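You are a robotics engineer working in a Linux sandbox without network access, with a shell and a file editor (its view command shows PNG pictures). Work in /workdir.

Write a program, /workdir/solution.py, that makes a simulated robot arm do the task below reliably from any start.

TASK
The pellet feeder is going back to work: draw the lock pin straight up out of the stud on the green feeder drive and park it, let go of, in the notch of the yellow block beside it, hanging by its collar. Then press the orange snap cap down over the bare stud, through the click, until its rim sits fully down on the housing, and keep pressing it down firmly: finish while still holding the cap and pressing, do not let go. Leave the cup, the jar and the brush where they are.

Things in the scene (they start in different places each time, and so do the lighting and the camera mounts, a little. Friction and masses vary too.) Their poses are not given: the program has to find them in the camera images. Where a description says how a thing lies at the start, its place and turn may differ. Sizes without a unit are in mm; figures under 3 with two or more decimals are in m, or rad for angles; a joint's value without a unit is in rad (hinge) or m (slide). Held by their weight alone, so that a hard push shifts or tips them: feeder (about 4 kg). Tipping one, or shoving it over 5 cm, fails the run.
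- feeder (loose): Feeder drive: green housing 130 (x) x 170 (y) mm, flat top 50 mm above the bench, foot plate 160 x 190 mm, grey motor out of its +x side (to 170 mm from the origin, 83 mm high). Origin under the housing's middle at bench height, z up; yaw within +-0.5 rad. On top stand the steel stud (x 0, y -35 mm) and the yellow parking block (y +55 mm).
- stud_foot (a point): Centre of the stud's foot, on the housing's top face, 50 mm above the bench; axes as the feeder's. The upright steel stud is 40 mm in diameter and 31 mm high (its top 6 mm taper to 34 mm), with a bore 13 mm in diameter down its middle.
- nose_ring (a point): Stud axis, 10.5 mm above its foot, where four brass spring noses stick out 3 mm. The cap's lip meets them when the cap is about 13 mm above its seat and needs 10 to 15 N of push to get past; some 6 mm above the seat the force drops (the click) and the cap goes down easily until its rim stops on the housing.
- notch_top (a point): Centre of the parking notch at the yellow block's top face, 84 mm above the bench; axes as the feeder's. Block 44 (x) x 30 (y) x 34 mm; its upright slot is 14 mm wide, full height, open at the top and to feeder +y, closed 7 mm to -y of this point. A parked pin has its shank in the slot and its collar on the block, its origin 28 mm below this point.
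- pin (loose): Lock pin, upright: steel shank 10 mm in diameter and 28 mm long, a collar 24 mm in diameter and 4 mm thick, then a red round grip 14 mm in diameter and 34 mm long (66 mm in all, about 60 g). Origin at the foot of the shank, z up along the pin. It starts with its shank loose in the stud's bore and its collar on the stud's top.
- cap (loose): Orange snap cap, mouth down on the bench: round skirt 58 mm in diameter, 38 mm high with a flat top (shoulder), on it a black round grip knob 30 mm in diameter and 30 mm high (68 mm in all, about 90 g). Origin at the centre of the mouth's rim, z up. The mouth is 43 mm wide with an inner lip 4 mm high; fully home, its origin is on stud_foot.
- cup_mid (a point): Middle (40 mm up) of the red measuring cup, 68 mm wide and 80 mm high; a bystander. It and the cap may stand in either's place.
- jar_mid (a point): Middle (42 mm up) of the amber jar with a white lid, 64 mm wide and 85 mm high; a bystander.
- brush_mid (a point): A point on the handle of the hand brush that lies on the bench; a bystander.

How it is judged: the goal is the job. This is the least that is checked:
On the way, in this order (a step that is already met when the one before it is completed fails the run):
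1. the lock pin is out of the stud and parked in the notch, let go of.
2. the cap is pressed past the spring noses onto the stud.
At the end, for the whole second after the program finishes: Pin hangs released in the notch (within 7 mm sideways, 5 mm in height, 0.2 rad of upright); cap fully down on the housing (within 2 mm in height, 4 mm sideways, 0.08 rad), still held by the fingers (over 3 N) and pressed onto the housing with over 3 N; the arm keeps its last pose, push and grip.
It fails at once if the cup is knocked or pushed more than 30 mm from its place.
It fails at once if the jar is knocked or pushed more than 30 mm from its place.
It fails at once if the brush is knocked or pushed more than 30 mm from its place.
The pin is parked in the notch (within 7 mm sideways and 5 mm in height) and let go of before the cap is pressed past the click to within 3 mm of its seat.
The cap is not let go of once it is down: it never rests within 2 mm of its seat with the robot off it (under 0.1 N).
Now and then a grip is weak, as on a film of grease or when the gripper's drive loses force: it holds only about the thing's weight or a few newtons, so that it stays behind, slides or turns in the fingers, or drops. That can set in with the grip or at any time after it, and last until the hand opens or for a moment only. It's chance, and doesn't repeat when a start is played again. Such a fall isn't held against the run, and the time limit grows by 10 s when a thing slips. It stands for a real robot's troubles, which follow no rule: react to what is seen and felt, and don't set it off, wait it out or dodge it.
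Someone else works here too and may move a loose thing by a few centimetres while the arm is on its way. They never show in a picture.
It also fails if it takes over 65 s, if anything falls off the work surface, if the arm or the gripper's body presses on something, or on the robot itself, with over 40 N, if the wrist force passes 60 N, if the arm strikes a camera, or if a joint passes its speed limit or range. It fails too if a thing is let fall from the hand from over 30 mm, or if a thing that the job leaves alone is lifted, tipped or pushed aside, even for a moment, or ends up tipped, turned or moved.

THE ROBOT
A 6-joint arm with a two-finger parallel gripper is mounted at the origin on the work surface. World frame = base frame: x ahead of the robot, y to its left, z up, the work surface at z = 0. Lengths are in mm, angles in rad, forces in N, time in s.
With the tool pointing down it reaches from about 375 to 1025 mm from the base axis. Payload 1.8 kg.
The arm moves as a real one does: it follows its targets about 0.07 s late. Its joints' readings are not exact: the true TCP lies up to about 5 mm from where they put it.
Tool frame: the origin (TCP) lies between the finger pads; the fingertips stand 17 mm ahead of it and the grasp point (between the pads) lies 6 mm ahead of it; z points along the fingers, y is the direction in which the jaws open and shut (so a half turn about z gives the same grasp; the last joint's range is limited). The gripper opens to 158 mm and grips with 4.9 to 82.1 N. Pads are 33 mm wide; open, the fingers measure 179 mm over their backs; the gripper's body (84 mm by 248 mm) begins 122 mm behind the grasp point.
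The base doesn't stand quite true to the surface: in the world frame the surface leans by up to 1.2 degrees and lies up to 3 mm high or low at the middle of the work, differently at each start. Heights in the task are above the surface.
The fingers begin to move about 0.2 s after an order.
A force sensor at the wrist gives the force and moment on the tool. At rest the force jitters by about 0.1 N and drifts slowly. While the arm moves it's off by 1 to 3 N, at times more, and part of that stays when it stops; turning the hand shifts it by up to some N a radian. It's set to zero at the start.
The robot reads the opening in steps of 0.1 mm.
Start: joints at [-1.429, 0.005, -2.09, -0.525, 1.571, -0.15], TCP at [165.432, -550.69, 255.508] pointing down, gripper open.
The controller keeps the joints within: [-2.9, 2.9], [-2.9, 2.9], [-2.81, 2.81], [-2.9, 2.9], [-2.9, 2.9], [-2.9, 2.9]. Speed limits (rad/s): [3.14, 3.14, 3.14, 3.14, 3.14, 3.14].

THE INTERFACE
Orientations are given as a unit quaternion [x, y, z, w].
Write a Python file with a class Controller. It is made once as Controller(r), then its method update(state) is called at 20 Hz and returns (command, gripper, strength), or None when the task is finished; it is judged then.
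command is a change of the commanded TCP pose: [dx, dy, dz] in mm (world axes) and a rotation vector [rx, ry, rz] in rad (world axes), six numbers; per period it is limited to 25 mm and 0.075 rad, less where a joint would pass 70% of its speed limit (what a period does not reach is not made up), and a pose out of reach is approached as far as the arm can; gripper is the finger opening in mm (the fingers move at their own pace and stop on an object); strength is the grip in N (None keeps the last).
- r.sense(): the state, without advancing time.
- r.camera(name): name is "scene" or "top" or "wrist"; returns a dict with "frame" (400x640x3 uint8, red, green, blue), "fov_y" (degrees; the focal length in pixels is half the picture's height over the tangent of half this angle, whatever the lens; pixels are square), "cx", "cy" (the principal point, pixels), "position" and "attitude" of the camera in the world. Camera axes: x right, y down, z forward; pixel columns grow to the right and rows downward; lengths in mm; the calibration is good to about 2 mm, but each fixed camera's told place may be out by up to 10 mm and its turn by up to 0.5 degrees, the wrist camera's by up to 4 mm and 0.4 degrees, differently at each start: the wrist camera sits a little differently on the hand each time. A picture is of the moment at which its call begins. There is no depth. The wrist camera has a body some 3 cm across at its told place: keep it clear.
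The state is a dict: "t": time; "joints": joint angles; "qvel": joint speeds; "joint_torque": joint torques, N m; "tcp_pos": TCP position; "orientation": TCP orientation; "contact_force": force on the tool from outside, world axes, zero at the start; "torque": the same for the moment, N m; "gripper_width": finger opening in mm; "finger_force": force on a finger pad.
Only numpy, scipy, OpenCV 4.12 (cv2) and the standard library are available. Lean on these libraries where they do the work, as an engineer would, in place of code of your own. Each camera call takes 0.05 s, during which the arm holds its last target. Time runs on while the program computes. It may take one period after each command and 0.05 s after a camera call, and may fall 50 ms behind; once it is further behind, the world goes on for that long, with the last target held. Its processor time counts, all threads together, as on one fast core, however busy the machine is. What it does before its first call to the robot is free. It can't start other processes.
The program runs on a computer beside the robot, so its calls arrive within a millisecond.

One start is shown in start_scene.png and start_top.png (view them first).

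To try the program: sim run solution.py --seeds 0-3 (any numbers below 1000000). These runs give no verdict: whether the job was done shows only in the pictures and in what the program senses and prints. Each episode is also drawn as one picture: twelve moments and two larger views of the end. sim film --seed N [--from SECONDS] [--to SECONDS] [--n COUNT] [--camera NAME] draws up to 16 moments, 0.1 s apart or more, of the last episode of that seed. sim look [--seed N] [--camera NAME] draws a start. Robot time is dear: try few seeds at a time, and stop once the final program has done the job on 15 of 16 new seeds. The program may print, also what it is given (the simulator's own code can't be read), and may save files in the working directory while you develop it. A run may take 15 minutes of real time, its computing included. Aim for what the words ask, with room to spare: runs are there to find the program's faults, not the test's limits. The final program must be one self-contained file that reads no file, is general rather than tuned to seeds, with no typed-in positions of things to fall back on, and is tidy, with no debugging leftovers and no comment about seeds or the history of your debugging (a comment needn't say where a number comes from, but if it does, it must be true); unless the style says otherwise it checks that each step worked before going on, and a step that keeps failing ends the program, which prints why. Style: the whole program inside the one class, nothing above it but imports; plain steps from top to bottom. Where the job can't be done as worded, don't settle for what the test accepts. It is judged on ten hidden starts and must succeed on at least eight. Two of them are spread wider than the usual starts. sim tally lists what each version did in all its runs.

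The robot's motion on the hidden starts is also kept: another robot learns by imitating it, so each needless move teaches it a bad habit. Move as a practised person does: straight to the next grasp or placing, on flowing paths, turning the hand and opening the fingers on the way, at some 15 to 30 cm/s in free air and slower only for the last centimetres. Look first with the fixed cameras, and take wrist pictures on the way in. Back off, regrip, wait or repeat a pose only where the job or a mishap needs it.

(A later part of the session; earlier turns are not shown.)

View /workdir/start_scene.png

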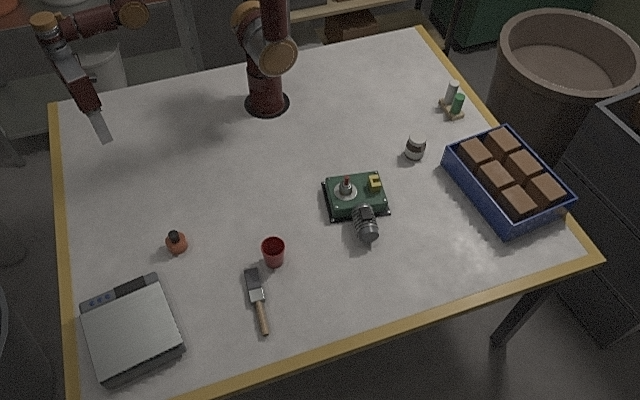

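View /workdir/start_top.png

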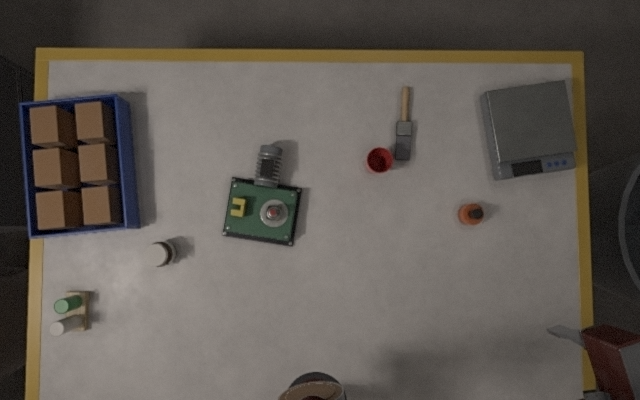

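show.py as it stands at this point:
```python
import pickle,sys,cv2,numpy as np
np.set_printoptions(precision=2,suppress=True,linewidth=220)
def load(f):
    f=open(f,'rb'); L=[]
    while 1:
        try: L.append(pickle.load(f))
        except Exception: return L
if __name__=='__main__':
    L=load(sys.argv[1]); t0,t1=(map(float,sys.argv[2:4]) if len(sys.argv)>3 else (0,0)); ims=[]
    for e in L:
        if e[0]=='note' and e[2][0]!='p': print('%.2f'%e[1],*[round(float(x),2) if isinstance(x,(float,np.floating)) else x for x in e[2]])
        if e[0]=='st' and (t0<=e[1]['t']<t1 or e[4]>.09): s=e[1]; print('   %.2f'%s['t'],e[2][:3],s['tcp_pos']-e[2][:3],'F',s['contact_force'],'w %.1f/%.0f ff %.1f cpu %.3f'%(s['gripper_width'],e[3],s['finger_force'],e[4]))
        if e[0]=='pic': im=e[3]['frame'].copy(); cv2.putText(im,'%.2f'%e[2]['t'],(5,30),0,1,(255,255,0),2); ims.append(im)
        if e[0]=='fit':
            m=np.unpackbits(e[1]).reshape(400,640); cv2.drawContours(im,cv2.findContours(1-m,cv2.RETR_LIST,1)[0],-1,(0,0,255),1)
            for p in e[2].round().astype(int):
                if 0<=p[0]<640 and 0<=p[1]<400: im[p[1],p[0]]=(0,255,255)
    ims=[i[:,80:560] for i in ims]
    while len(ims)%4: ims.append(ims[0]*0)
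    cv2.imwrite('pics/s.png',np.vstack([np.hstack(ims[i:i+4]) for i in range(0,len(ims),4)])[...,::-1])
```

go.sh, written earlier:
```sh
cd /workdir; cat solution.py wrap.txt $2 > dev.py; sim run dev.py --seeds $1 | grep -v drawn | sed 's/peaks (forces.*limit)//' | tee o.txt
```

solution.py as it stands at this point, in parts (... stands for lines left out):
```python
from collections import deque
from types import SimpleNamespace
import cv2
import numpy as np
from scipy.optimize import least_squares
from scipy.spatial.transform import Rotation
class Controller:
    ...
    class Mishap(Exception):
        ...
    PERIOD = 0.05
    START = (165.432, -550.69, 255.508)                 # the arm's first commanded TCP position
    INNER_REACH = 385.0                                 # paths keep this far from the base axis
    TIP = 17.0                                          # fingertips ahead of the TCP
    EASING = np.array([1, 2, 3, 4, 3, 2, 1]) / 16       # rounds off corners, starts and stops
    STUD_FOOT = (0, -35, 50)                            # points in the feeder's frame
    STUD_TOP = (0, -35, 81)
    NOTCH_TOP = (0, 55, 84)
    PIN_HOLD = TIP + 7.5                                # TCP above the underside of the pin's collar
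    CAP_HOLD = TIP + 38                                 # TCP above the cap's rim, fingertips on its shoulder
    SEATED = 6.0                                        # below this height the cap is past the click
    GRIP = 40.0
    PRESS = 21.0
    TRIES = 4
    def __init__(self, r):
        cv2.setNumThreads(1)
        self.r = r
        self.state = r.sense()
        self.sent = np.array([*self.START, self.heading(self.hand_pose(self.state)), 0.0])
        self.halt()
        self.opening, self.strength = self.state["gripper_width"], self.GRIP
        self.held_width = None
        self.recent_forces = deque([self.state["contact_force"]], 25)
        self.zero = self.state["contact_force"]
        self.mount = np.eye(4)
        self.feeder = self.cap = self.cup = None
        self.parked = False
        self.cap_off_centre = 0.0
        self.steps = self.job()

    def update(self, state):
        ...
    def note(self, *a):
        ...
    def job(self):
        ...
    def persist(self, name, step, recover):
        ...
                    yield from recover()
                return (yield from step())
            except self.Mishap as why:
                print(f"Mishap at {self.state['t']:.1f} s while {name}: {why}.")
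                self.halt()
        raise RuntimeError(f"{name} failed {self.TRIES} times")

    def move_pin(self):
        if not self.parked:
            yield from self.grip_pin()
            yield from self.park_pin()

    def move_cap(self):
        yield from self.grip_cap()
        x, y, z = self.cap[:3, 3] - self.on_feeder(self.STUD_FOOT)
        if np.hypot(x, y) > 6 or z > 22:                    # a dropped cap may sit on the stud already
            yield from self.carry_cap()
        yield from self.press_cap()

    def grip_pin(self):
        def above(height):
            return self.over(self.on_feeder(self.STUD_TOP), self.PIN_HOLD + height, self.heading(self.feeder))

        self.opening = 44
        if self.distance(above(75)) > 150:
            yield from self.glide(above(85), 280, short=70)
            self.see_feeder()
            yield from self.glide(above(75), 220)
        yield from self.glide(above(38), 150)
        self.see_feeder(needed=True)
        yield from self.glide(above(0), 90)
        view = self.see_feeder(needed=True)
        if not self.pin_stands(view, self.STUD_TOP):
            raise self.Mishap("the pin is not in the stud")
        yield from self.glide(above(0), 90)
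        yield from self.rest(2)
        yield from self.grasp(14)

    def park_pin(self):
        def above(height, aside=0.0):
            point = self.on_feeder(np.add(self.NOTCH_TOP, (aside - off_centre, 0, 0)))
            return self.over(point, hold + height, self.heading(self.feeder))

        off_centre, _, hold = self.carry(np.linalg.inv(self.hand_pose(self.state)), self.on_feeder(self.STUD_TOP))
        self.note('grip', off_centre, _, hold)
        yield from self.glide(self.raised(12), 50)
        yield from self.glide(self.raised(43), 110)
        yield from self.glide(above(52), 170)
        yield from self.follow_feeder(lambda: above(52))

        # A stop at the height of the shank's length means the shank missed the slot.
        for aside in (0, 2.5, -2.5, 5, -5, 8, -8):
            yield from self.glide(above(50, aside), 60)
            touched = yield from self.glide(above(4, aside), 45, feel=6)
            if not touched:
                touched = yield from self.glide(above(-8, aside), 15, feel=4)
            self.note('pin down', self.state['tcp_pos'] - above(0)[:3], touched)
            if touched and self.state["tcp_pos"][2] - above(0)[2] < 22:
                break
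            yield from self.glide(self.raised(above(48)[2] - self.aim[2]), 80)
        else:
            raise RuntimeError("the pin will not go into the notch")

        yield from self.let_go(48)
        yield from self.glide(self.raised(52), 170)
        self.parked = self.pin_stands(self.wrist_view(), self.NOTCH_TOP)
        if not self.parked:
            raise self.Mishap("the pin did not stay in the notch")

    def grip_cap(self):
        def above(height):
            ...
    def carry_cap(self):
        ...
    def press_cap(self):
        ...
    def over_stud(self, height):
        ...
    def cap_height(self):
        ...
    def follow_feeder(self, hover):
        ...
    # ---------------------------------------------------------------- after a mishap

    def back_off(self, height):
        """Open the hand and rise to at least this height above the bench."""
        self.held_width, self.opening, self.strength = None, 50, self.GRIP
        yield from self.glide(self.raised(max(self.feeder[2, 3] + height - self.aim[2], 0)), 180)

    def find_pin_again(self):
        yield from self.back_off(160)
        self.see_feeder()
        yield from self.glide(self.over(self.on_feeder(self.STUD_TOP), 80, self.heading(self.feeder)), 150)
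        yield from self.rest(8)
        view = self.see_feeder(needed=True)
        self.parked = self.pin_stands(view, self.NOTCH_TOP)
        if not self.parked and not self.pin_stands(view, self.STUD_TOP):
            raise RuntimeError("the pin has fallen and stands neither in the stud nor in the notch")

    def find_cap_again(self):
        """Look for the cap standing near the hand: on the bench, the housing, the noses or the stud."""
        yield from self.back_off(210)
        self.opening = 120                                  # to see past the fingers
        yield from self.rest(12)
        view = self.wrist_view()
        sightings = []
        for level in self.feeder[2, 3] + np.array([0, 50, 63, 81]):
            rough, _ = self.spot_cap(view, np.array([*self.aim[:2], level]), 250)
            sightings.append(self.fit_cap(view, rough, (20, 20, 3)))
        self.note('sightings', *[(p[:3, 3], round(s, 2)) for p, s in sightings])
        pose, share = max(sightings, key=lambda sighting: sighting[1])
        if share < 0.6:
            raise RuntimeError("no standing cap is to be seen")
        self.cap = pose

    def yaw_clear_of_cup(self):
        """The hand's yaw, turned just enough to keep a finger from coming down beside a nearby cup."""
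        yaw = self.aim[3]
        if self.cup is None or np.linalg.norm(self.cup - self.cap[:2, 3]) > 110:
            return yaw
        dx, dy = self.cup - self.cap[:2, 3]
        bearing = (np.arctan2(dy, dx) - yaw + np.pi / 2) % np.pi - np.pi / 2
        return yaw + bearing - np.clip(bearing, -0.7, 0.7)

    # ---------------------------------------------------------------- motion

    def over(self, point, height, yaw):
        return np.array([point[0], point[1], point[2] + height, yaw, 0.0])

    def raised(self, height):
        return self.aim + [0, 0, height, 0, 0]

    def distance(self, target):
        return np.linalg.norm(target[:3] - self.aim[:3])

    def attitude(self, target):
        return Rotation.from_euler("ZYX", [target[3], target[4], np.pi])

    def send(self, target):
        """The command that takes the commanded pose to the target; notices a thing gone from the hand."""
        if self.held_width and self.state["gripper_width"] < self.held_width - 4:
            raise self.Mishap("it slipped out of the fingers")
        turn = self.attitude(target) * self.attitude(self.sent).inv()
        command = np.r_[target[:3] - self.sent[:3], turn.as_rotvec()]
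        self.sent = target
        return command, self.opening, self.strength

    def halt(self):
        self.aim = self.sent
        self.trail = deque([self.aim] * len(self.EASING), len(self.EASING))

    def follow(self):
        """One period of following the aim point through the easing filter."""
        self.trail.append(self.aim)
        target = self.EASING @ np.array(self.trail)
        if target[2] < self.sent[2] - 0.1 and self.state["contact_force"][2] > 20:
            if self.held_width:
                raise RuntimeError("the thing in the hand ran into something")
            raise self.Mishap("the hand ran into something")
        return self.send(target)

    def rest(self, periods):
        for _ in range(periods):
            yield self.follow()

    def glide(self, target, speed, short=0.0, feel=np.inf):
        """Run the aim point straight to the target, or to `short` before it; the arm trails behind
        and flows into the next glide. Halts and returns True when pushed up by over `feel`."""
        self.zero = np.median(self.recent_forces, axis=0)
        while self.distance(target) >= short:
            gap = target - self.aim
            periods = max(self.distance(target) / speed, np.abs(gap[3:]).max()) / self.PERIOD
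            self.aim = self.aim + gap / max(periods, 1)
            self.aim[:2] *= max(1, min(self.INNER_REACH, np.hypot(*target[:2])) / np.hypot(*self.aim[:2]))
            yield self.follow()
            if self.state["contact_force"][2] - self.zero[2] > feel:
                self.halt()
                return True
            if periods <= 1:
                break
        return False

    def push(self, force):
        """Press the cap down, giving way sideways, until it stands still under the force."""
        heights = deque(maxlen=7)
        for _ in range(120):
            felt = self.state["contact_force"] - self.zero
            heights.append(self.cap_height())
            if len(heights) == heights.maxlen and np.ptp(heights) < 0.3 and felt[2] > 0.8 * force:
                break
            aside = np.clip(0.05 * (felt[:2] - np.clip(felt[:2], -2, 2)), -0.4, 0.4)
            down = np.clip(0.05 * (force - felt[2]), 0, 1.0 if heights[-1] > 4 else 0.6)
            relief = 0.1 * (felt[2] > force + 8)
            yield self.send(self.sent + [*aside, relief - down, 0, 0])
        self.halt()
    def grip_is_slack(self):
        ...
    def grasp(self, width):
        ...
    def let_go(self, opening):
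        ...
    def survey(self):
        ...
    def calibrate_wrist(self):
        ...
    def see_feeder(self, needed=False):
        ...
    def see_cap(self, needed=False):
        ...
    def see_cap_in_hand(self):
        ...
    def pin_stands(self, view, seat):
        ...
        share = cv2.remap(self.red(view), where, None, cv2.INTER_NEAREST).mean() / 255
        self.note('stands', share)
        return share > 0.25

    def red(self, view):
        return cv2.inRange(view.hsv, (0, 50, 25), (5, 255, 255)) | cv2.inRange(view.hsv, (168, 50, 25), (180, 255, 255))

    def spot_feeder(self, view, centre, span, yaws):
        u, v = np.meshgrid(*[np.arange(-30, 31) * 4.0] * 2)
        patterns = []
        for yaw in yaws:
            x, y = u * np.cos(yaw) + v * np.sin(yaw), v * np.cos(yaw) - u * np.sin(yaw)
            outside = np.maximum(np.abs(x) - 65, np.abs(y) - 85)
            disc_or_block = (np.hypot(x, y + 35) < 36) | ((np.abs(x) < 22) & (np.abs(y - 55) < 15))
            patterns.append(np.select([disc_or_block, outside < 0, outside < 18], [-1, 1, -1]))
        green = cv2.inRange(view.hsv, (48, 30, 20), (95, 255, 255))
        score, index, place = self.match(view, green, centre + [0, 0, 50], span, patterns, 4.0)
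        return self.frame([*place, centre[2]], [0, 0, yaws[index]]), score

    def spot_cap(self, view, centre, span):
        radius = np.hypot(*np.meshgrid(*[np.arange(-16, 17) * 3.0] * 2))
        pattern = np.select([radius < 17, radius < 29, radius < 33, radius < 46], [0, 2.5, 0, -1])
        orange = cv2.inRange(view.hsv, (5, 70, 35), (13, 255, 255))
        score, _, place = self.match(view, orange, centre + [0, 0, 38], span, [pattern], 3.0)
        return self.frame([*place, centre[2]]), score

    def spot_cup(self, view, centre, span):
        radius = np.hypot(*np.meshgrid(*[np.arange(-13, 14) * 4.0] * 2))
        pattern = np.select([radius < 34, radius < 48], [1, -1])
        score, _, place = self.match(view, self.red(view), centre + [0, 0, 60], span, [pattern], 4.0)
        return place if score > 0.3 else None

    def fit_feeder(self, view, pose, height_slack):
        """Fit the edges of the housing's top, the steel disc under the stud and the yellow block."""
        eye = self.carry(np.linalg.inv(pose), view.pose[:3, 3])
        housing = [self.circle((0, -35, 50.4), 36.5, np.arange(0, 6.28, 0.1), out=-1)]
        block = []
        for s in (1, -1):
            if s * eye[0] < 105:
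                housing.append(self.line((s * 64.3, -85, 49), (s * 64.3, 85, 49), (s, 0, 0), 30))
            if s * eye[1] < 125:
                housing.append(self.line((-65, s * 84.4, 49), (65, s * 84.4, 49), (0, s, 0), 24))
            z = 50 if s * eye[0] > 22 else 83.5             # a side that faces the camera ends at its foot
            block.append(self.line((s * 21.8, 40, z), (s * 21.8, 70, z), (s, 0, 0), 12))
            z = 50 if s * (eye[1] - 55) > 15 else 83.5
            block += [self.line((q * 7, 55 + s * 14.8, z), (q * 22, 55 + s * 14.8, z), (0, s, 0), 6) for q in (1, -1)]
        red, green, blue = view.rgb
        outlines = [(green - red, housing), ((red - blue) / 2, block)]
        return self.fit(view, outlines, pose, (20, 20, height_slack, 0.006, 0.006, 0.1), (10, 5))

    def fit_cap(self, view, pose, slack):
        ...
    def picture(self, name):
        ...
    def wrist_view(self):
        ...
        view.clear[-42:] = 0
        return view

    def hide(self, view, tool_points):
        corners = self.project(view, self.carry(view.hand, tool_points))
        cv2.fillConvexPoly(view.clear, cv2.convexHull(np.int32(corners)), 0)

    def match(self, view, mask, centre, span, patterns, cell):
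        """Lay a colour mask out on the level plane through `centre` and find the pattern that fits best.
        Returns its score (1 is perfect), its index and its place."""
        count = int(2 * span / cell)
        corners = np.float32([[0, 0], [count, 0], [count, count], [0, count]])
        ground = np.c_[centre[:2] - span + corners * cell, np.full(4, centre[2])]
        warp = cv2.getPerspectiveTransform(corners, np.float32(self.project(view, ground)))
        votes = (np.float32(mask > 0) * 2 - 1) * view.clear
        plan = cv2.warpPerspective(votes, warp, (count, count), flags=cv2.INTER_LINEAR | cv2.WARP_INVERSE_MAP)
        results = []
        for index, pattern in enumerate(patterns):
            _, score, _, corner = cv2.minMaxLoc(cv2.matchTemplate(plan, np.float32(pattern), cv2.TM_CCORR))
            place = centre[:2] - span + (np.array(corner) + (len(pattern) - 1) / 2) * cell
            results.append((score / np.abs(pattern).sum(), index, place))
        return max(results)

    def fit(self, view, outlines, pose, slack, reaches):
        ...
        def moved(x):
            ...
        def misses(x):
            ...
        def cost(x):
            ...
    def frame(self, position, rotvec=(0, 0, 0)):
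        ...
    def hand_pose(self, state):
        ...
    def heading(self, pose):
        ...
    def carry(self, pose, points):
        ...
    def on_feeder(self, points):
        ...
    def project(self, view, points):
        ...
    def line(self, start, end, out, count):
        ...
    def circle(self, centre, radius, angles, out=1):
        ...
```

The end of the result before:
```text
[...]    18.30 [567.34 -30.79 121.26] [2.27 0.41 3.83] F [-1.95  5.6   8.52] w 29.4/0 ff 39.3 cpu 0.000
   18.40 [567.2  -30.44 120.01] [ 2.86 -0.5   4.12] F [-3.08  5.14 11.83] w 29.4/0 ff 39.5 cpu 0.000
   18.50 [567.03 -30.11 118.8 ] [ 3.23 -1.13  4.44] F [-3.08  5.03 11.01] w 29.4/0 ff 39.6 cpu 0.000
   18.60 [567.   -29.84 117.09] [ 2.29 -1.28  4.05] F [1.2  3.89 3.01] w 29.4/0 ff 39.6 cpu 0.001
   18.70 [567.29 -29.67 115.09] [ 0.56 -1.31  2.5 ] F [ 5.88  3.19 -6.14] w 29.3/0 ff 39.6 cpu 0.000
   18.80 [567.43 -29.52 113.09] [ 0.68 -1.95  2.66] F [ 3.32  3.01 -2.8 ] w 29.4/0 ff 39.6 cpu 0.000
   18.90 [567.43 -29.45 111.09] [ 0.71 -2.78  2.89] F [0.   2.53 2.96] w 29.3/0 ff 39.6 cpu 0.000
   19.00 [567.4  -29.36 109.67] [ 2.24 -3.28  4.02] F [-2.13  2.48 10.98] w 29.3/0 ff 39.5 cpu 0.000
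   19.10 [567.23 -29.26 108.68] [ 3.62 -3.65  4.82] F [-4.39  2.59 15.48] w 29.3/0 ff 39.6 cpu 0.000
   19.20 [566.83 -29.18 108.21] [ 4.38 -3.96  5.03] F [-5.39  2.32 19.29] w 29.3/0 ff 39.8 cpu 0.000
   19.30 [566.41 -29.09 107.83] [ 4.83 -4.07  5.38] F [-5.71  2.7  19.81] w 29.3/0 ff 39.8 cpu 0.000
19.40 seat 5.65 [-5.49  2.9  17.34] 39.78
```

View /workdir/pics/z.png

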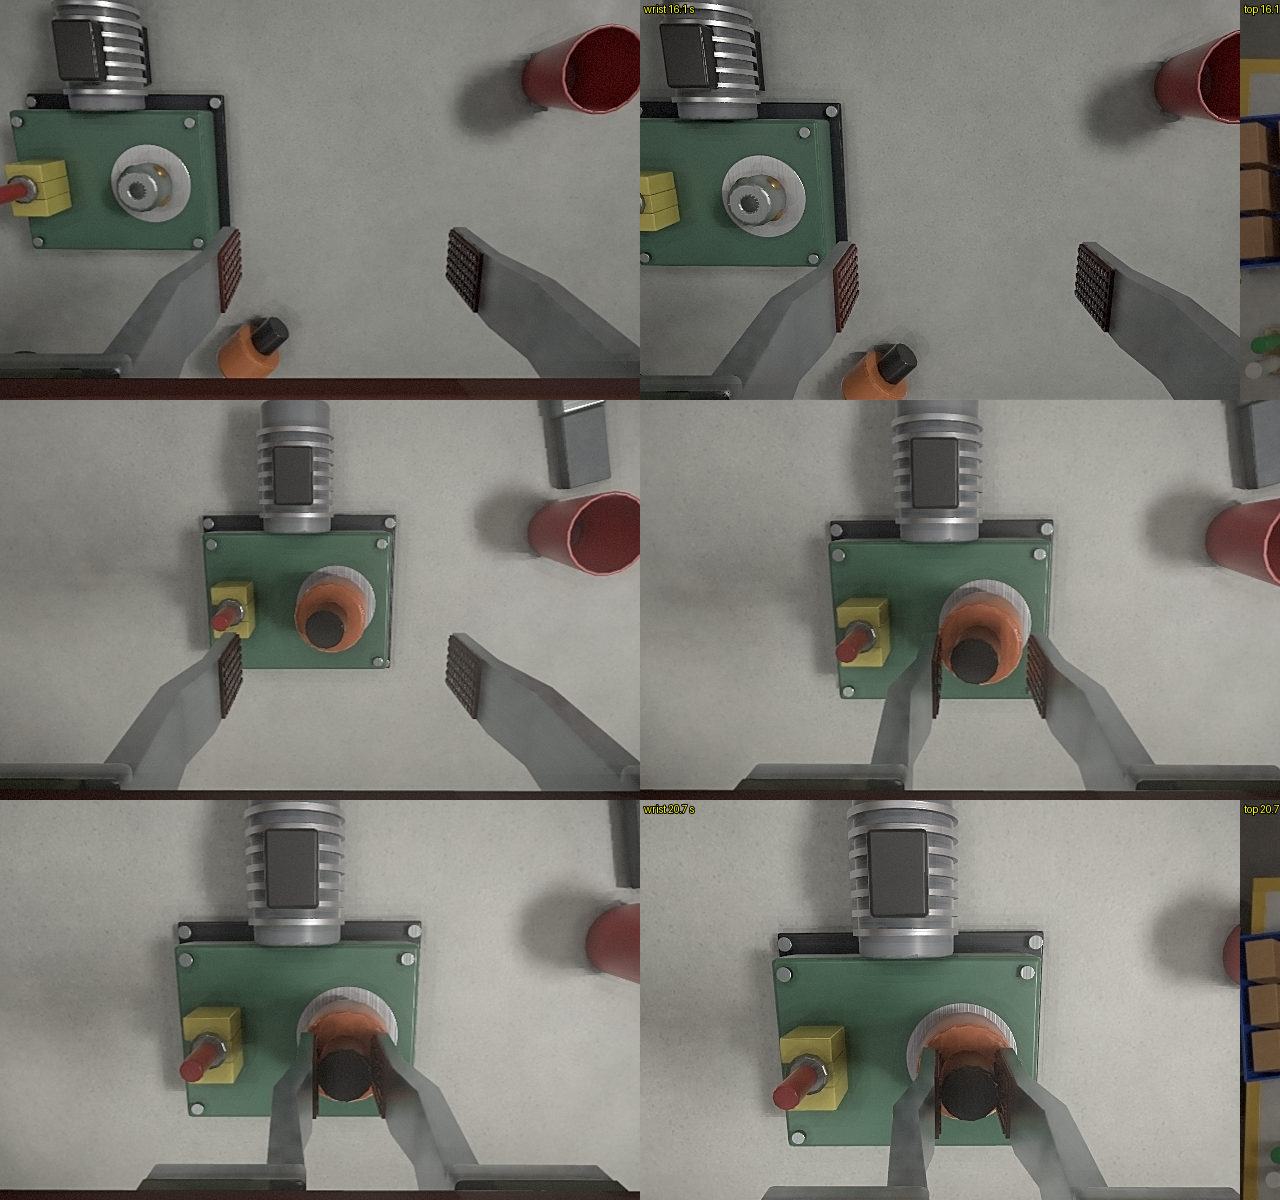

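```bash
cd /workdir; cp solution.py v1.py; python3 - <<'E'
s=open('/workdir/solution.py').read()
def rep(a,b):
    global s
    assert a in s,a
    s=s.replace(a,b)
def between(a,b,new):
    global s
    i=s.index(a); j=s.index(b,i); s=s[:i]+new+s[j:]
between("    def move_pin","    def move_cap",'''    def move_pin(self):
        if self.parked:
            return
        if not self.held_width:
            yield from self.grip_pin()
        yield from self.park_pin()

''')
rep('''        yield from self.grasp(14)
''','''        yield from self.grasp(14)
        self.note_hold(self.on_feeder(self.STUD_TOP), turn=0, lean=0)
''')
between("    def park_pin","        yield from self.follow_feeder(lambda: above(52))",'''    def park_pin(self):
        def above(height, aside=0.0):
            return self.placing(self.on_feeder(np.add(self.NOTCH_TOP, (aside, 0, 0))), height)

        yield from self.glide(self.raised(12), 50)
        yield from self.glide(self.raised(above(52)[2] - self.aim[2]), 110)
        yield from self.glide(above(52), 170)
''')
between("    def find_pin_again","    def yaw_clear",'''    def find_pin_again(self):
        yield from self.back_off(160)
        self.see_feeder()
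        yield from self.glide(self.over(self.on_feeder(self.STUD_TOP), 80, self.heading(self.feeder)), 150)
        yield from self.rest(8)
        view = self.see_feeder(needed=True)
        self.parked = self.pin_stands(view, self.NOTCH_TOP)
        if self.parked or self.pin_stands(view, self.STUD_TOP):
            return

        # Leant into the slot, the pin swings upright on its collar when let go of.
        lying = yield from self.find_lying(self.spot_lying_pin, "pin")
        way = yield from self.grip_lying(lying, along=55, width=14, opening=28)
        self.note_hold(self.carry(lying, (28, 0, 0)), turn=-way * np.pi / 2, lean=-way * 0.95)

    def find_cap_again(self):
        yield from self.back_off(210)
        if (yield from self.find_standing_cap()):
            return
        lying = yield from self.find_lying(self.spot_lying_cap, "cap")
        if (yield from self.find_standing_cap()):
            return

        # Set down nearly upright where it last stood, the cap rocks onto its rim.
        way = yield from self.grip_lying(lying, along=65, width=30, opening=50)
        self.note_hold(lying[:3, 3], turn=way * np.pi / 2, lean=-way * 0.9)
        yield from self.glide(self.raised(self.feeder[2, 3] + 190 - self.aim[2]), 180)
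        yield from self.glide(self.placing(self.cap[:3, 3], 130), 220)
        if not (yield from self.glide(self.placing(self.cap[:3, 3], 25), 120, feel=10)):
            yield from self.glide(self.placing(self.cap[:3, 3], -10), 25, feel=5)
        yield from self.let_go(80)
        yield from self.rest(6)
        yield from self.glide(self.raised(100), 180)
        yield from self.glide(self.over(self.cap[:3, 3], 190, self.heading(self.feeder)), 180)
        if not (yield from self.find_standing_cap()):
            raise self.Mishap("the cap fell over again")

    def find_standing_cap(self):
        """Whether the cap stands below the hand: on the bench, the housing, the noses or the stud."""
        self.opening = 120                                  # to see past the fingers
        yield from self.rest(12)
        view = self.wrist_view()
        sightings = []
        for level in self.feeder[2, 3] + np.array([0, 50, 63, 81]):
            rough, _ = self.spot_cap(view, np.array([*self.aim[:2], level]), 200)
            pose, share = self.fit_cap(view, rough, (20, 20, 3))
            if (pose[2, 3] - self.feeder[2, 3] > 25) == self.over_housing(pose[:3, 3]):
                sightings.append((pose, share))
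        self.note('sightings', *[(p[:3, 3], round(s, 2)) for p, s in sightings])
        pose, share = max(sightings, key=lambda sighting: sighting[1], default=(None, 0))
        if share > 0.6:
            self.cap = pose
        return share > 0.6

    def find_lying(self, spot, name):
        """Find a fallen thing, go over it, and return its pose once it has stopped rolling."""
        self.opening = 120
        yield from self.glide(self.raised(max(self.feeder[2, 3] + 210 - self.aim[2], 0)), 180)
        yield from self.rest(10)
        pose, score = spot(self.wrist_view(), self.aim[:2], 280)
        self.note('lying wrist', pose[:3, 3], self.heading(pose), score)
        if score < 0.25:
            pose, score = spot(self.picture("top"), self.aim[:2], 450)
            self.note('lying top', pose[:3, 3], self.heading(pose), score)
        for _ in range(self.TRIES):
            if score < 0.25 or np.hypot(*pose[:2, 3]) < self.INNER_REACH - 50:
                break
            middle, yaw = self.carry(pose, (35, 0, 0)), self.heading(self.feeder)
            under_camera = middle - 50 * np.array([np.cos(yaw), np.sin(yaw), 0])
            yield from self.glide(self.over([*under_camera[:2], self.feeder[2, 3]], 170, yaw), 220)
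            yield from self.rest(9)
            pose, score = spot(self.wrist_view(), middle[:2], 140)
            self.note('lying close', pose[:3, 3], self.heading(pose), score)
            if score >= 0.25 and np.linalg.norm(self.carry(pose, (35, 0, 0)) - middle) < 6:
                return pose
        raise RuntimeError(f"the fallen {name} is not to be found lying still within reach")

    def grip_lying(self, pose, along, width, opening):
        """Grip a lying thing across its handle, the hand leaning a little towards the handle's end.
        Returns 1 or -1 as that end points along or against the hand's x axis."""
        point = self.carry(pose, (along, 0, 0))
        radial = np.arctan2(point[1], point[0])
        way = np.sign(np.cos(self.heading(pose) - radial))
        yaw = radial + (self.heading(pose) - radial + np.pi / 2) % np.pi - np.pi / 2
        grip = np.array([*point, yaw, way * 0.26])
        self.opening = opening
        yield from self.glide(np.array([*point[:2], self.aim[2], *grip[3:]]), 200)
        if not (yield from self.glide(grip + [0, 0, 22, 0, 0], 90, feel=10)):
            yield from self.glide(grip, 18, feel=4)
        self.note('lying grip', self.state['tcp_pos'] - point)
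        if self.state["tcp_pos"][2] - point[2] > 20:
            raise self.Mishap("something is in the way of the fingers")
        self.aim = self.raised(1.5)
        yield from self.grasp(width)
        return way

    def over_housing(self, point):
        x, y, _ = self.carry(np.linalg.inv(self.feeder), point)
        return abs(x) < 65 and abs(y) < 85

''')
rep('''        yaw = self.aim[3]
        if self.cup''','''        yaw = self.heading(self.feeder)
        if self.cup''')
rep('''    def raised(self''','''    def note_hold(self, point, turn, lean):
        """Remember where a point of the held thing is in the hand, and how the hand will put it down."""
        x, _, z = self.attitude(self.sent).inv().apply(point - self.state["tcp_pos"])
        self.hold = (x, 0, z), turn, lean

    def placing(self, point, height):
        """The hand target that holds the remembered point this high above a place."""
        in_hand, turn, lean = self.hold
        target = np.array([*point, self.heading(self.feeder) + turn, lean])
        target[:3] += [0, 0, height] - self.attitude(target).apply(in_hand)
        return target

    def raised(self''')
rep("self.feeder = self.cap = self.cup = None","self.feeder = self.cap = self.cup = self.hold = None")
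rep('''        orange = cv2.inRange(view.hsv, (5, 70, 35), (13, 255, 255))
        score, _, place = self.match(view, orange, centre''','''        score, _, place = self.match(view, [self.orange(view)], centre''')
rep("self.match(view, green, centre","self.match(view, [green], centre")
rep("self.match(view, self.red(view), centre","self.match(view, [self.red(view)], centre")
rep('''    def spot_feeder''','''    def orange(self, view):
        return cv2.inRange(view.hsv, (5, 70, 35), (13, 255, 255))

    def spot_feeder''')
rep('''    def fit_feeder''','''    def spot_lying_cap(self, view, near, span):
        black = view.hsv[..., 2] < 0.55 * np.median(view.hsv[..., 2])
        return self.spot_lying(view, [self.orange(view), black], [(0, 38, 29), (38, 68, 15)], 29, near, span)

    def spot_lying_pin(self, view, near, span):
        glints = cv2.morphologyEx(view.grey, cv2.MORPH_GRADIENT, np.ones((5, 5))) > 20
        return self.spot_lying(view, [self.red(view), glints], [(32, 66, 7), (0, 32, 7)], 10, near, span)

    def spot_lying(self, view, masks, parts, axis_height, near, span):
        """Match a round thing on its side; each mask shows one part (from, to, radius) along its axis.
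        The pose's x axis runs from the thing's origin towards its handle."""
        cell, yaws = span / 100, np.arange(0, 6.28, np.pi / 18)
        u, v = np.meshgrid(*[np.arange(-(50 // cell), 50 // cell + 1) * cell] * 2)
        patterns = []
        for yaw in yaws:
            x, y = 35 + u * np.cos(yaw) + v * np.sin(yaw), v * np.cos(yaw) - u * np.sin(yaw)
            outside = np.dstack([np.maximum.reduce([start - x, x - end, np.abs(y) - radius]) for start, end, radius in parts])
            pattern = np.select([outside < 0, outside < 3, outside < 10], [1, 0, -1])
            patterns.append(pattern / np.where(pattern > 0, (pattern > 0).sum((0, 1)), (pattern < 0).sum((0, 1))) * [2, 1])
        for level in (0, 50):
            height = self.feeder[2, 3] + level + axis_height
            score, index, place = self.match(view, masks, np.array([*near, height]), span, patterns, cell)
            if not self.over_housing([*place, height]):
                break
        return self.frame([*place, height], (0, 0, yaws[index])) @ self.frame((-35, 0, 0)), score

    def fit_feeder''')
rep("def match(self, view, mask,","def match(self, view, masks,")
rep("Lay a colour mask out","Lay colour masks out")
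rep("votes = (np.float32(mask > 0) * 2 - 1) * view.clear","votes = cv2.merge([(np.float32(mask > 0) * 2 - 1) * view.clear for mask in masks])")
open('/workdir/solution.py','w').write(s)
E
sed 's/COND/d < 260/; s/DUR/.25/g' inj2.txt > a.txt; bash go.sh 12-13 a.txt; for f in $(grep -o 'd/run.*pkl' o.txt); do python3 show.py $f | tail -n +14; done
```

```text
seed 12: ran (58.91 s, 0.21 s of it while the program computed)
  : {'wrist_N': 13.95, 'joint_speed': 0.48}
  printed:
    d/run_222567565_11514.pkl
    Mishap at 14.0 s while fitting the cap: it slipped out of the fingers.
    Mishap at 29.2 s while fitting the cap: the cap fell over again.
    Mishap at 43.3 s while fitting the cap: the cap fell over again.
    Mishap at 57.6 s while fitting the cap: the cap fell over again.
    Stopped at 57.6 s: fitting the cap failed 4 times.
seed 13: ran (18.58 s, 0.13 s of it while the program computed)
  : {'wrist_N': 10.99, 'joint_speed': 0.21}; upsets: ['cap was moved 32 mm at 1.4 s']
  printed:
    d/run_222567565_11513.pkl
    Mishap at 14.4 s while fitting the cap: it slipped out of the fingers.
    Stopped at 17.1 s: the fallen cap is not to be found lying still within reach.
2 run
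11.90 cap in hand 1.1 0.8
14.90 sightings (array([442.9 , 113.68,  -2.35]), np.float64(0.36))
15.50 lying wrist [410.83 120.25  30.59] 0.0 0.53
16.85 lying close [472.43 123.05  30.59] 3.14 0.62
17.45 lying close [472.43 123.05  30.59] 3.14 0.63
   17.45 [389.99 138.84 171.59] [ 0.93 -0.23  0.54] F [-0.15 -0.42  0.04] w 119.9/120 ff 0.0 cpu 0.092
18.15 sightings (array([448.86, 121.49,   6.41]), np.float64(0.28))
21.15 lying grip [-0.15 -0.07  3.1 ]
29.20 sightings (array([ 432.94, -226.21,    5.74]), np.float64(0.26))
30.00 sightings (array([ 430.  , -227.86,    0.97]), np.float64(0.25))
30.60 lying wrist [ 428.82 -233.31   30.59] 1.4 0.64
   30.60 [ 403.98 -268.22  211.31] [ 0.22 -0.56  0.85] F [-0.41 -0.59 -0.21] w 119.9/120 ff 0.0 cpu 0.104
31.61 lying close [ 432.1  -238.04   30.59] 1.57 0.7
   31.61 [ 387.45 -183.05  171.59] [-0.06 -0.89  0.07] F [-0.28 -0.58  0.55] w 119.9/120 ff 0.0 cpu 0.102
32.31 sightings (array([ 432.34, -225.13,    7.  ]), np.float64(0.42))
36.21 lying grip [0.02 0.25 3.16]
43.31 sightings (array([ 405.29, -224.32,    9.39]), np.float64(0.32))
44.11 sightings (array([ 404.69, -223.07,    4.29]), np.float64(0.32))
44.71 lying wrist [ 397.72 -234.53   30.59] 1.22 0.64
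45.71 lying close [ 399.42 -237.51   30.59] 1.4 0.71
46.36 sightings (array([ 402.38, -225.13,    8.15]), np.float64(0.43))
50.46 lying grip [0.17 0.14 3.21]
57.56 sightings (array([ 427.1 , -225.25,    3.34]), np.float64(0.29))
12.25 cap in hand -1.13 0.82
15.35 sightings (array([ 451.94, -113.8 ,    1.86]), np.float64(0.0))
15.95 lying wrist [506.87 123.28  30.86] -0.17 0.31
17.10 lying close [588.17 173.91  80.86] 1.22 0.25
   17.10 [492.77 129.08 171.86] [0.61 0.64 1.57] F [ 0.23 -0.26 -1.14] w 119.9/120 ff 0.0 cpu 0.169
```

```bash
cd /workdir; sim film --seed 12 --from 20 --to 28 --n 16; cp $(ls -t pics/*.png | head -1) pics/last.png; python3 show.py d/run_222567565_11514.pkl 24.5 27.5 | awk 'NR%3==0' | grep '^   2'; python3 - <<'E'
from show import *
P=[e[3]['frame'][...,::-1] for e in load('d/run_222567565_11513.pkl') if e[0]=='pic']
cv2.imwrite('pics/z.png',np.hstack(P[-2:]))
E
```

View /workdir/pics/last.png

View /workdir/pics/z.png

```text
picture: /workdir/pics/part_0_12.png
   24.60 [ 412.13 -244.68  166.8 ] [-3.09  2.51 11.49] F [-2.08 -0.18 -0.66] w 29.0/0 ff 39.6 cpu 0.000
   24.75 [ 412.13 -244.68  148.8 ] [ 0.13 -0.79 14.15] F [0.34 0.92 0.82] w 29.0/0 ff 39.6 cpu 0.000
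   24.90 [ 412.13 -244.68  130.8 ] [-0.34 -0.13 13.65] F [-0.37  2.01 -1.36] w 29.0/0 ff 39.6 cpu 0.000
   25.05 [ 412.13 -244.68  112.8 ] [-0.2  -0.48 13.73] F [-0.47  0.37 -1.27] w 29.0/0 ff 39.6 cpu 0.000
   25.20 [ 412.13 -244.68   95.66] [-0.11 -0.67 12.88] F [ 0.62  1.24 -1.85] w 29.0/0 ff 39.6 cpu 0.000
   25.35 [ 412.13 -244.68   85.18] [-0.35 -0.36  6.87] F [ 0.79 -0.82 -1.88] w 29.0/0 ff 39.6 cpu 0.000
   25.50 [ 412.13 -244.68   80.8 ] [-0.24  0.03  2.67] F [-0.93  0.22 -1.07] w 29.0/0 ff 39.6 cpu 0.000
   25.65 [ 412.13 -244.68   77.05] [ 0.35 -0.71  3.12] F [-0.03  0.66 -0.5 ] w 29.0/0 ff 39.6 cpu 0.000
   25.80 [ 412.13 -244.68   73.3 ] [ 0.33 -0.21  3.1 ] F [-1.15  1.1   2.69] w 29.0/0 ff 39.6 cpu 0.000
   25.95 [ 412.13 -244.68   73.3 ] [1.89 0.58 1.67] F [-2.61  3.64 13.66] w 29.0/80 ff 39.9 cpu 0.000
   26.10 [ 412.13 -244.68   73.3 ] [ 0.59 -0.31  0.41] F [-0.99  0.35 -1.61] w 35.5/80 ff 0.0 cpu 0.000
   26.25 [ 412.13 -244.68   73.3 ] [ 1.08 -0.51  0.61] F [-0.06  0.45  0.76] w 73.3/80 ff 0.0 cpu 0.000
   26.40 [ 412.13 -244.68   73.87] [ 0.61 -0.15 -0.26] F [-0.46  0.52  0.13] w 79.7/80 ff 0.0 cpu 0.000
   26.55 [ 412.13 -244.68   84.55] [  0.39  -0.13 -11.03] F [ 0.48 -0.19 -0.45] w 80.0/80 ff 0.0 cpu 0.000
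   26.70 [ 412.13 -244.68  109.3 ] [ -2.46   4.89 -23.51] F [-0.78  2.49 -0.58] w 80.0/80 ff 0.0 cpu 0.000
   26.85 [ 412.13 -244.68  136.3 ] [ -1.01   2.45 -22.87] F [ 1.44 -0.21  1.26] w 80.0/80 ff 0.0 cpu 0.000
   27.00 [ 412.12 -244.73  161.28] [ -1.2    2.64 -20.89] F [1.44 0.45 0.32] w 80.0/80 ff 0.0 cpu 0.000
   27.15 [ 411.81 -245.64  173.25] [ -1.79   1.45 -10.06] F [-0.62  0.01  1.91] w 80.0/80 ff 0.0 cpu 0.000
   27.30 [ 411.11 -247.76  175.53] [-2.36  0.89 -3.96] F [-0.16 -0.57  0.99] w 80.0/80 ff 0.0 cpu 0.000
   27.45 [ 410.34 -250.07  177.2 ] [-3.2   3.11 -4.07] F [-0.24  0.97  0.37] w 80.0/80 ff 0.0 cpu 0.000
```

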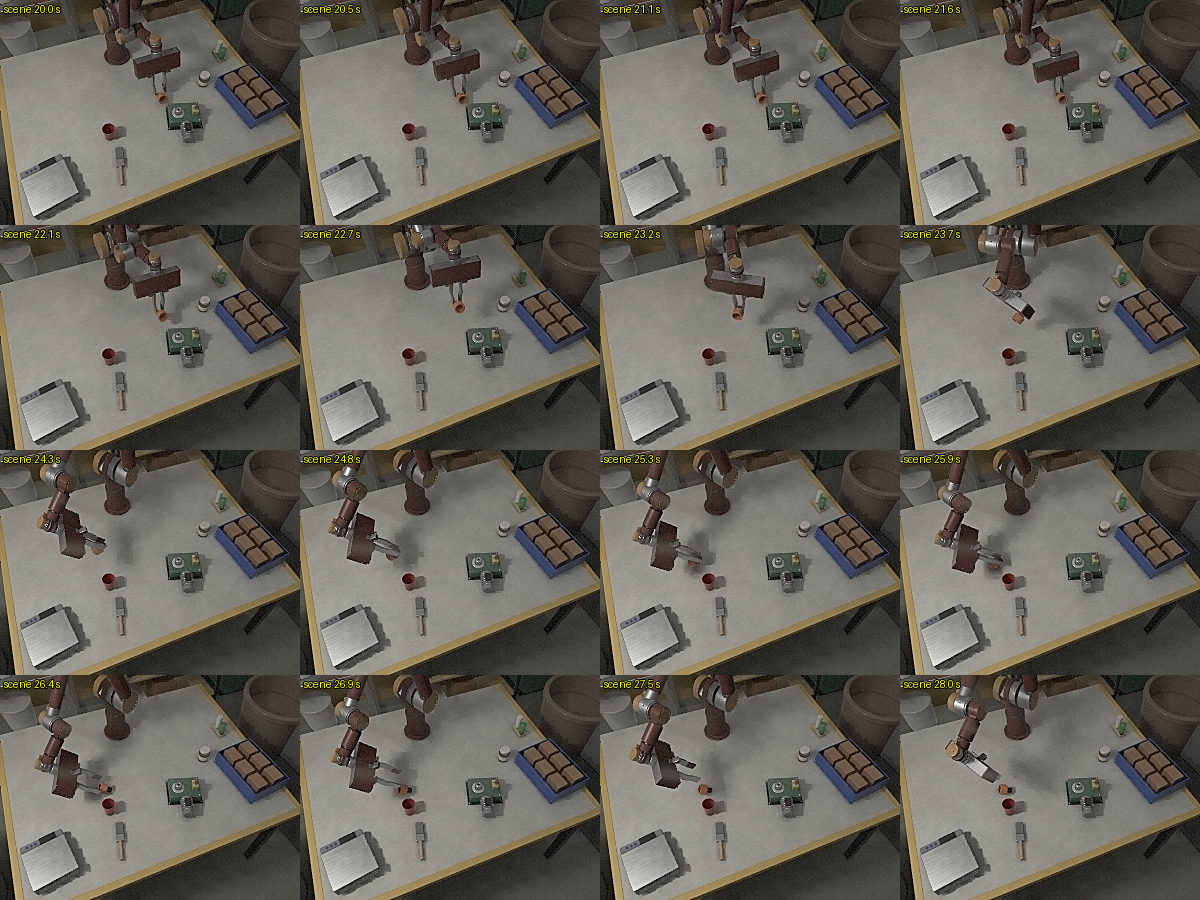

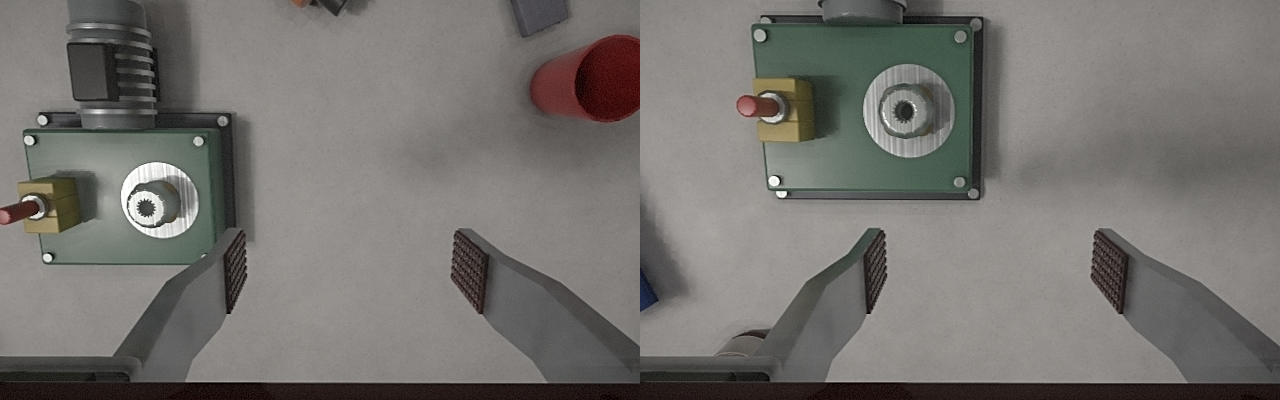

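```bash
cd /workdir; python3 - <<'E'
s=open('/workdir/solution.py').read()
def rep(a,b):
    global s
    assert a in s,a
    s=s.replace(a,b)
def between(a,b,new):
    global s
    i=s.index(a); j=s.index(b,i); s=s[:i]+new+s[j:]
between("    def find_cap_again","        view = self.wrist_view()\n        sightings",'''    def find_cap_again(self):
        yield from self.back_off(160)
        yield from self.overlook()
        if self.cap_stands():
            return
        lying = yield from self.find_lying(self.spot_lying_cap, "cap")
        if self.cap_stands():
            return

        # Set down nearly upright where it last stood, the cap rocks onto its rim.
        way = yield from self.grip_lying(lying, along=65, width=30, opening=50, lean=0.7)
        self.note_hold(self.carry(lying, (0, 0, 12)), turn=way * np.pi / 2, lean=-way * 0.95)
        yield from self.glide(self.raised(self.feeder[2, 3] + 170 - self.aim[2]), 200)
        yield from self.glide(self.placing(self.cap[:3, 3], 110), 240)
        if not (yield from self.glide(self.placing(self.cap[:3, 3], 25), 120, feel=10)):
            yield from self.glide(self.placing(self.cap[:3, 3], -15), 30, feel=5)
        yield from self.let_go(80)
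        yield from self.rest(5)
        yield from self.glide(self.raised(70), 180)
        yield from self.glide(self.over(self.cap[:3, 3], 180, self.heading(self.feeder)), 180)
        yield from self.rest(6)
        if not self.cap_stands():
            raise self.Mishap("the cap fell over again")

    def overlook(self):
        """Rise and open the hand wide, to see the bench around and past the fingers."""
        self.opening = 120
        yield from self.glide(self.raised(max(self.feeder[2, 3] + 210 - self.aim[2], 0)), 180)
        yield from self.rest(10)

    def cap_stands(self):
        """Whether the cap stands below the hand: on the bench, the housing, the noses or the stud."""
''')
rep('''        self.opening = 120
        yield from self.glide(self.raised(max(self.feeder[2, 3] + 210 - self.aim[2], 0)), 180)
        yield from self.rest(10)
        pose, score = spot''','''        pose, score = spot''')
rep('''        lying = yield from self.find_lying(self.spot_lying_pin''','''        yield from self.overlook()
        lying = yield from self.find_lying(self.spot_lying_pin''')
s=s.replace("score < 0.25","score < 0.42").replace("score >= 0.25","score >= 0.42")
rep("opening=28)","opening=28, lean=0.26)")
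rep("along, width, opening):","along, width, opening, lean):")
rep('''        grip = np.array([*point, yaw, way * 0.26])
''','''        inwards = max(-np.cos(self.heading(pose) - radial), 0.01)      # the wrist has little room near the base
        lean = np.clip((np.hypot(*point[:2]) - 330) / (400 * inwards), 0.2, lean)
        grip = np.array([*point, yaw, way * lean])
''')
rep("yield from self.glide(grip, 18, feel=4)","yield from self.glide(grip - [0, 0, 15, 0, 0], 22, feel=4)")
open('/workdir/solution.py','w').write(s)
E
sed 's/COND/d < 260/; s/DUR/.25/g' inj2.txt > a.txt; bash go.sh 12-13 a.txt; for f in $(grep -o 'd/run.*pkl' o.txt); do python3 show.py $f | tail -n +14; done
sed 's/COND/d > 12/; s/DUR/.25/g; s/== 30/== 14/; s/g = 36/g = 20/' inj2.txt > a.txt; bash go.sh 10-11 a.txt; for f in $(grep -o 'd/run.*pkl' o.txt); do python3 show.py $f | tail -n +7; done
```

```text
seed 12: ran (49.65 s, 0.3 s of it while the program computed)
  : {'wrist_N': 27.14, 'joint_speed': 0.5}
  printed:
    d/run_222642262_14711.pkl
    Mishap at 14.0 s while fitting the cap: it slipped out of the fingers.
    Mishap at 27.5 s while fitting the cap: the cap fell over again.
    Pin parked, cap home and held down at 48.4 s.
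seed 13: ran (38.81 s, 0.21 s of it while the program computed)
  : {'wrist_N': 17.73, 'joint_speed': 0.41}; upsets: ['cap was moved 32 mm at 1.4 s']
  printed:
    d/run_222642256_14712.pkl
    Mishap at 14.4 s while fitting the cap: it slipped out of the fingers.
    Pin parked, cap home and held down at 37.5 s.
2 run
11.90 cap in hand 1.1 0.8
14.85 sightings (array([444.47, 111.49,   3.14]), np.float64(0.4))
14.85 lying wrist [410.83 111.85  30.59] 0.0 0.53
   14.85 [518.16   8.72 211.43] [-0.65 -0.61 -1.21] F [-0.1  -0.16  0.19] w 119.9/120 ff 0.0 cpu 0.139
16.26 lying close [472.43 123.05  30.59] 3.14 0.62
   16.26 [397.98 128.19 171.59] [ 0.92 -0.02  1.17] F [0.07 0.14 0.43] w 119.9/120 ff 0.0 cpu 0.098
16.92 lying close [472.43 123.05  30.59] 3.14 0.63
16.92 sightings (array([448.38, 122.24,   4.33]), np.float64(0.29))
   16.92 [390.16 138.69 171.59] [0.81 0.3  0.59] F [ 0.03 -0.26  0.25] w 119.9/50 ff 0.0 cpu 0.142
20.48 lying grip [  0.14  -0.12 -10.88]
27.52 sightings (array([ 428.68, -203.71,    2.5 ]), np.float64(0.31))
28.32 sightings (array([ 429.29, -204.22,    4.63]), np.float64(0.29))
28.32 lying wrist [ 418.   -211.65   30.59] 0.87 0.61
   28.32 [ 404.03 -268.2   211.34] [-0.07  0.09  0.05] F [ 0.2  -0.62  0.31] w 119.9/120 ff 0.0 cpu 0.148
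29.44 lying close [ 418.8  -216.55   30.59] 1.05 0.71
29.44 sightings (array([ 426.98, -206.65,    2.61]), np.float64(0.39))
   29.44 [ 393.19 -169.03  171.59] [ 0.12 -0.68  0.5 ] F [-0.14 -0.43  0.39] w 119.9/50 ff 0.0 cpu 0.164
33.75 lying grip [ 0.35  0.01 -3.75]
40.60 sightings (array([ 400.96, -270.58,   -2.31]), np.float64(0.98))
40.85 cap [ 404.28 -270.3     7.58] 0.83 0.93
41.15 cap [ 404.04 -270.86    6.03] 0.66 1.0
41.65 cap [ 404.28 -270.34    6.45] 0.5 0.96
42.40 cap touch [ 0.2  -0.52 -1.95]
42.75 cap in hand -0.92 0.72
45.55 feeder [583.24 163.12  83.98] [612.36 248.28  86.84] -18.93 [-1.45  0.59] 0.61 0.89
48.35 seat 1.47 [-4.53 -0.04 16.97] 43.81
12.25 cap in hand -1.13 0.82
15.30 sightings (array([ 452.54, -112.84,    1.85]), np.float64(0.0))
15.30 lying wrist [752.95  19.3   30.86] -2.44 0.4
15.30 lying top [762.75  23.2   30.86] -2.44 0.76
   15.30 [547.6    5.24 211.67] [-1.53 -0.52 -0.84] F [ 0.6   0.09 -0.45] w 119.9/120 ff 0.0 cpu 0.200
16.70 lying close [775.35 -11.8   30.86] -2.44 0.91
   16.70 [687.6   11.94 171.86] [-0.85  0.88 -0.75] F [ 0.62 -0.14 -1.02] w 119.9/120 ff 0.0 cpu 0.094
17.46 lying close [775.35 -10.4   30.86] -2.44 0.91
17.46 sightings (array([766.08, -19.52,   1.74]), np.float64(0.35))
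   17.46 [700.05 -22.51 171.86] [0.5  0.19 0.31] F [ 0.23  0.05 -0.91] w 119.9/50 ff 0.0 cpu 0.140
21.51 lying grip [ 0.3   0.29 -7.88]
29.71 sightings (array([ 477.46, -286.5 ,    0.13]), np.float64(1.0))
29.96 cap [ 477.73 -286.46    1.03] 0.76 1.0
30.31 cap [ 478.3  -286.49    2.76] 0.66 1.02
30.76 cap [ 477.85 -286.21    1.1 ] 0.52 1.07
31.51 cap touch [ 0.82 -0.29  0.38]
31.86 cap in hand -1.35 0.84
34.61 feeder [585.52 166.22  84.69] [607.51 253.49  87.79] -14.15 [-0.35  0.02] 0.63 0.79
37.51 seat 1.21 [-3.62 -2.08 17.15] 34.66
seed 10: ran (24.94 s, 0.29 s of it while the program computed)
  : {'wrist_N': 22.46, 'joint_speed': 0.4}
  printed:
    d/run_222674455_17035.pkl
    Mishap at 5.0 s while parking the pin: it slipped out of the fingers.
    Pin parked, cap home and held down at 23.6 s.
seed 11: ran (25.99 s, 0.84 s of it while the program computed)
  : {'wrist_N': 10.74, 'joint_speed': 0.37}
  printed:
    d/run_222674462_17036.pkl
    Mishap at 5.0 s while parking the pin: it slipped out of the fingers.
    Mishap at 10.7 s while parking the pin: something is in the way of the fingers.
    Mishap at 17.6 s while parking the pin: something is in the way of the fingers.
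    Mishap at 24.7 s while parking the pin: something is in the way of the fingers.
    Stopped at 24.7 s: parking the pin failed 4 times.
2 run
5.10 feeder [494.34 -10.74  83.74] [525.58  73.64  87.17] -20.32 [-0.23 -0.21] 0.69 0.97
6.10 feeder [495.02 -11.01  83.9 ] [526.2   73.43  86.62] -20.27 [-0.09  0.22] 0.72 0.86
6.10 stands 0.0
6.10 stands 0.0
6.95 lying wrist [494.43  63.67  62.79] -2.27 0.78
   6.95 [493.87 -10.31 212.52] [-0.7  -0.74 -0.43] F [ 0.19 -0.38  0.08] w 119.9/120 ff 0.0 cpu 0.178
8.09 lying close [493.03  63.67  62.79] -2.27 0.83
   8.09 [425.12  54.09 172.79] [ 0.53 -0.18  0.6 ] F [ 0.03 -0.21  0.16] w 119.9/28 ff 0.0 cpu 0.188
11.24 lying grip [ 0.69 -0.13 11.76]
13.94 feeder [495.13 -12.93  83.79] [526.16  71.49  88.09] -20.17 [-0.08 -0.85] 0.61 0.82
15.29 pin down [0.82 0.04 5.61] True
15.89 stands 0.57
17.54 cap [ 472.54 -224.77   -0.08] 0.64 0.96
17.89 cap [ 474.13 -224.43    2.91] 0.67 1.05
18.34 cap [ 474.07 -224.54    2.67] 0.5 1.05
19.09 cap touch [ 1.72 -0.99  0.02]
19.44 cap in hand -0.96 0.82
21.14 feeder [495.   -11.95  85.62] [526.78  72.26  88.42] -20.69 [-0.12  0.18] 0.6 0.8
23.64 seat 1.68 [-3.59  0.94 17.15] 45.86
5.10 feeder [529.09 -56.8   78.93] [549.4   30.86  82.26] -13.05 [-0.21 -0.17] 0.63 0.69
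6.05 feeder [528.22 -58.4   79.75] [548.83  29.23  82.18] -13.28 [-1.42  0.71] 0.7 0.71
6.05 stands 0.0
6.05 stands 0.0
6.90 lying wrist [554.99  18.31  58.56] -2.09 0.74
   6.90 [528.75 -56.32 208.22] [-1.04 -0.71 -0.28] F [ 0.86 -0.15  0.34] w 119.9/120 ff 0.0 cpu 0.177
7.94 lying close [549.46  16.69  58.56] -1.92 0.79
   7.94 [488.92  -0.59 168.56] [ 0.53 -0.13  0.39] F [ 0.1   0.42 -0.11] w 119.9/28 ff 0.0 cpu 0.187
10.69 lying grip [ 3.88  1.03 37.32]
11.09 feeder [528.96 -60.88  82.96] [549.13  26.8   86.89] -12.98 [-0.58 -0.48] 0.55 0.9
12.99 feeder [527.53 -58.69  79.4 ] [548.21  28.92  81.71] -13.31 [-1.14  0.71] 0.68 0.73
12.99 stands 0.0
12.99 stands 0.0
13.84 lying wrist [546.53  19.61  58.15] -1.92 0.74
   13.84 [528.6  -60.39 207.82] [-0.03 -0.45 -0.8 ] F [0.66 0.08 0.43] w 119.9/120 ff 0.0 cpu 0.163
14.87 lying close [549.33  16.81  58.15] -1.92 0.78
   14.87 [486.    -1.84 168.15] [0.67 0.34 0.93] F [0.41 0.67 0.27] w 119.9/28 ff 0.0 cpu 0.168
17.62 lying grip [ 3.48  0.84 36.89]
18.02 feeder [528.22 -61.19  82.91] [548.64  26.43  86.83] -13.15 [-0.64 -0.45] 0.55 0.84
19.97 feeder [526.59 -59.03  79.48] [547.49  28.53  81.95] -13.46 [-1.35  0.67] 0.68 0.72
19.97 stands 0.0
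19.97 stands 0.0
20.82 lying wrist [554.12  16.72  58.3 ] -2.09 0.75
   20.82 [527.88 -60.69 207.97] [-0.03 -0.36 -0.79] F [0.62 0.14 0.37] w 119.9/120 ff 0.0 cpu 0.154
21.85 lying close [548.59  17.9   58.3 ] -1.92 0.79
   21.85 [488.08  -2.02 168.3 ] [0.61 0.32 0.87] F [ 0.19 -0.16  0.42] w 119.9/28 ff 0.0 cpu 0.165
24.69 lying grip [ 4.16  1.48 29.57]
```

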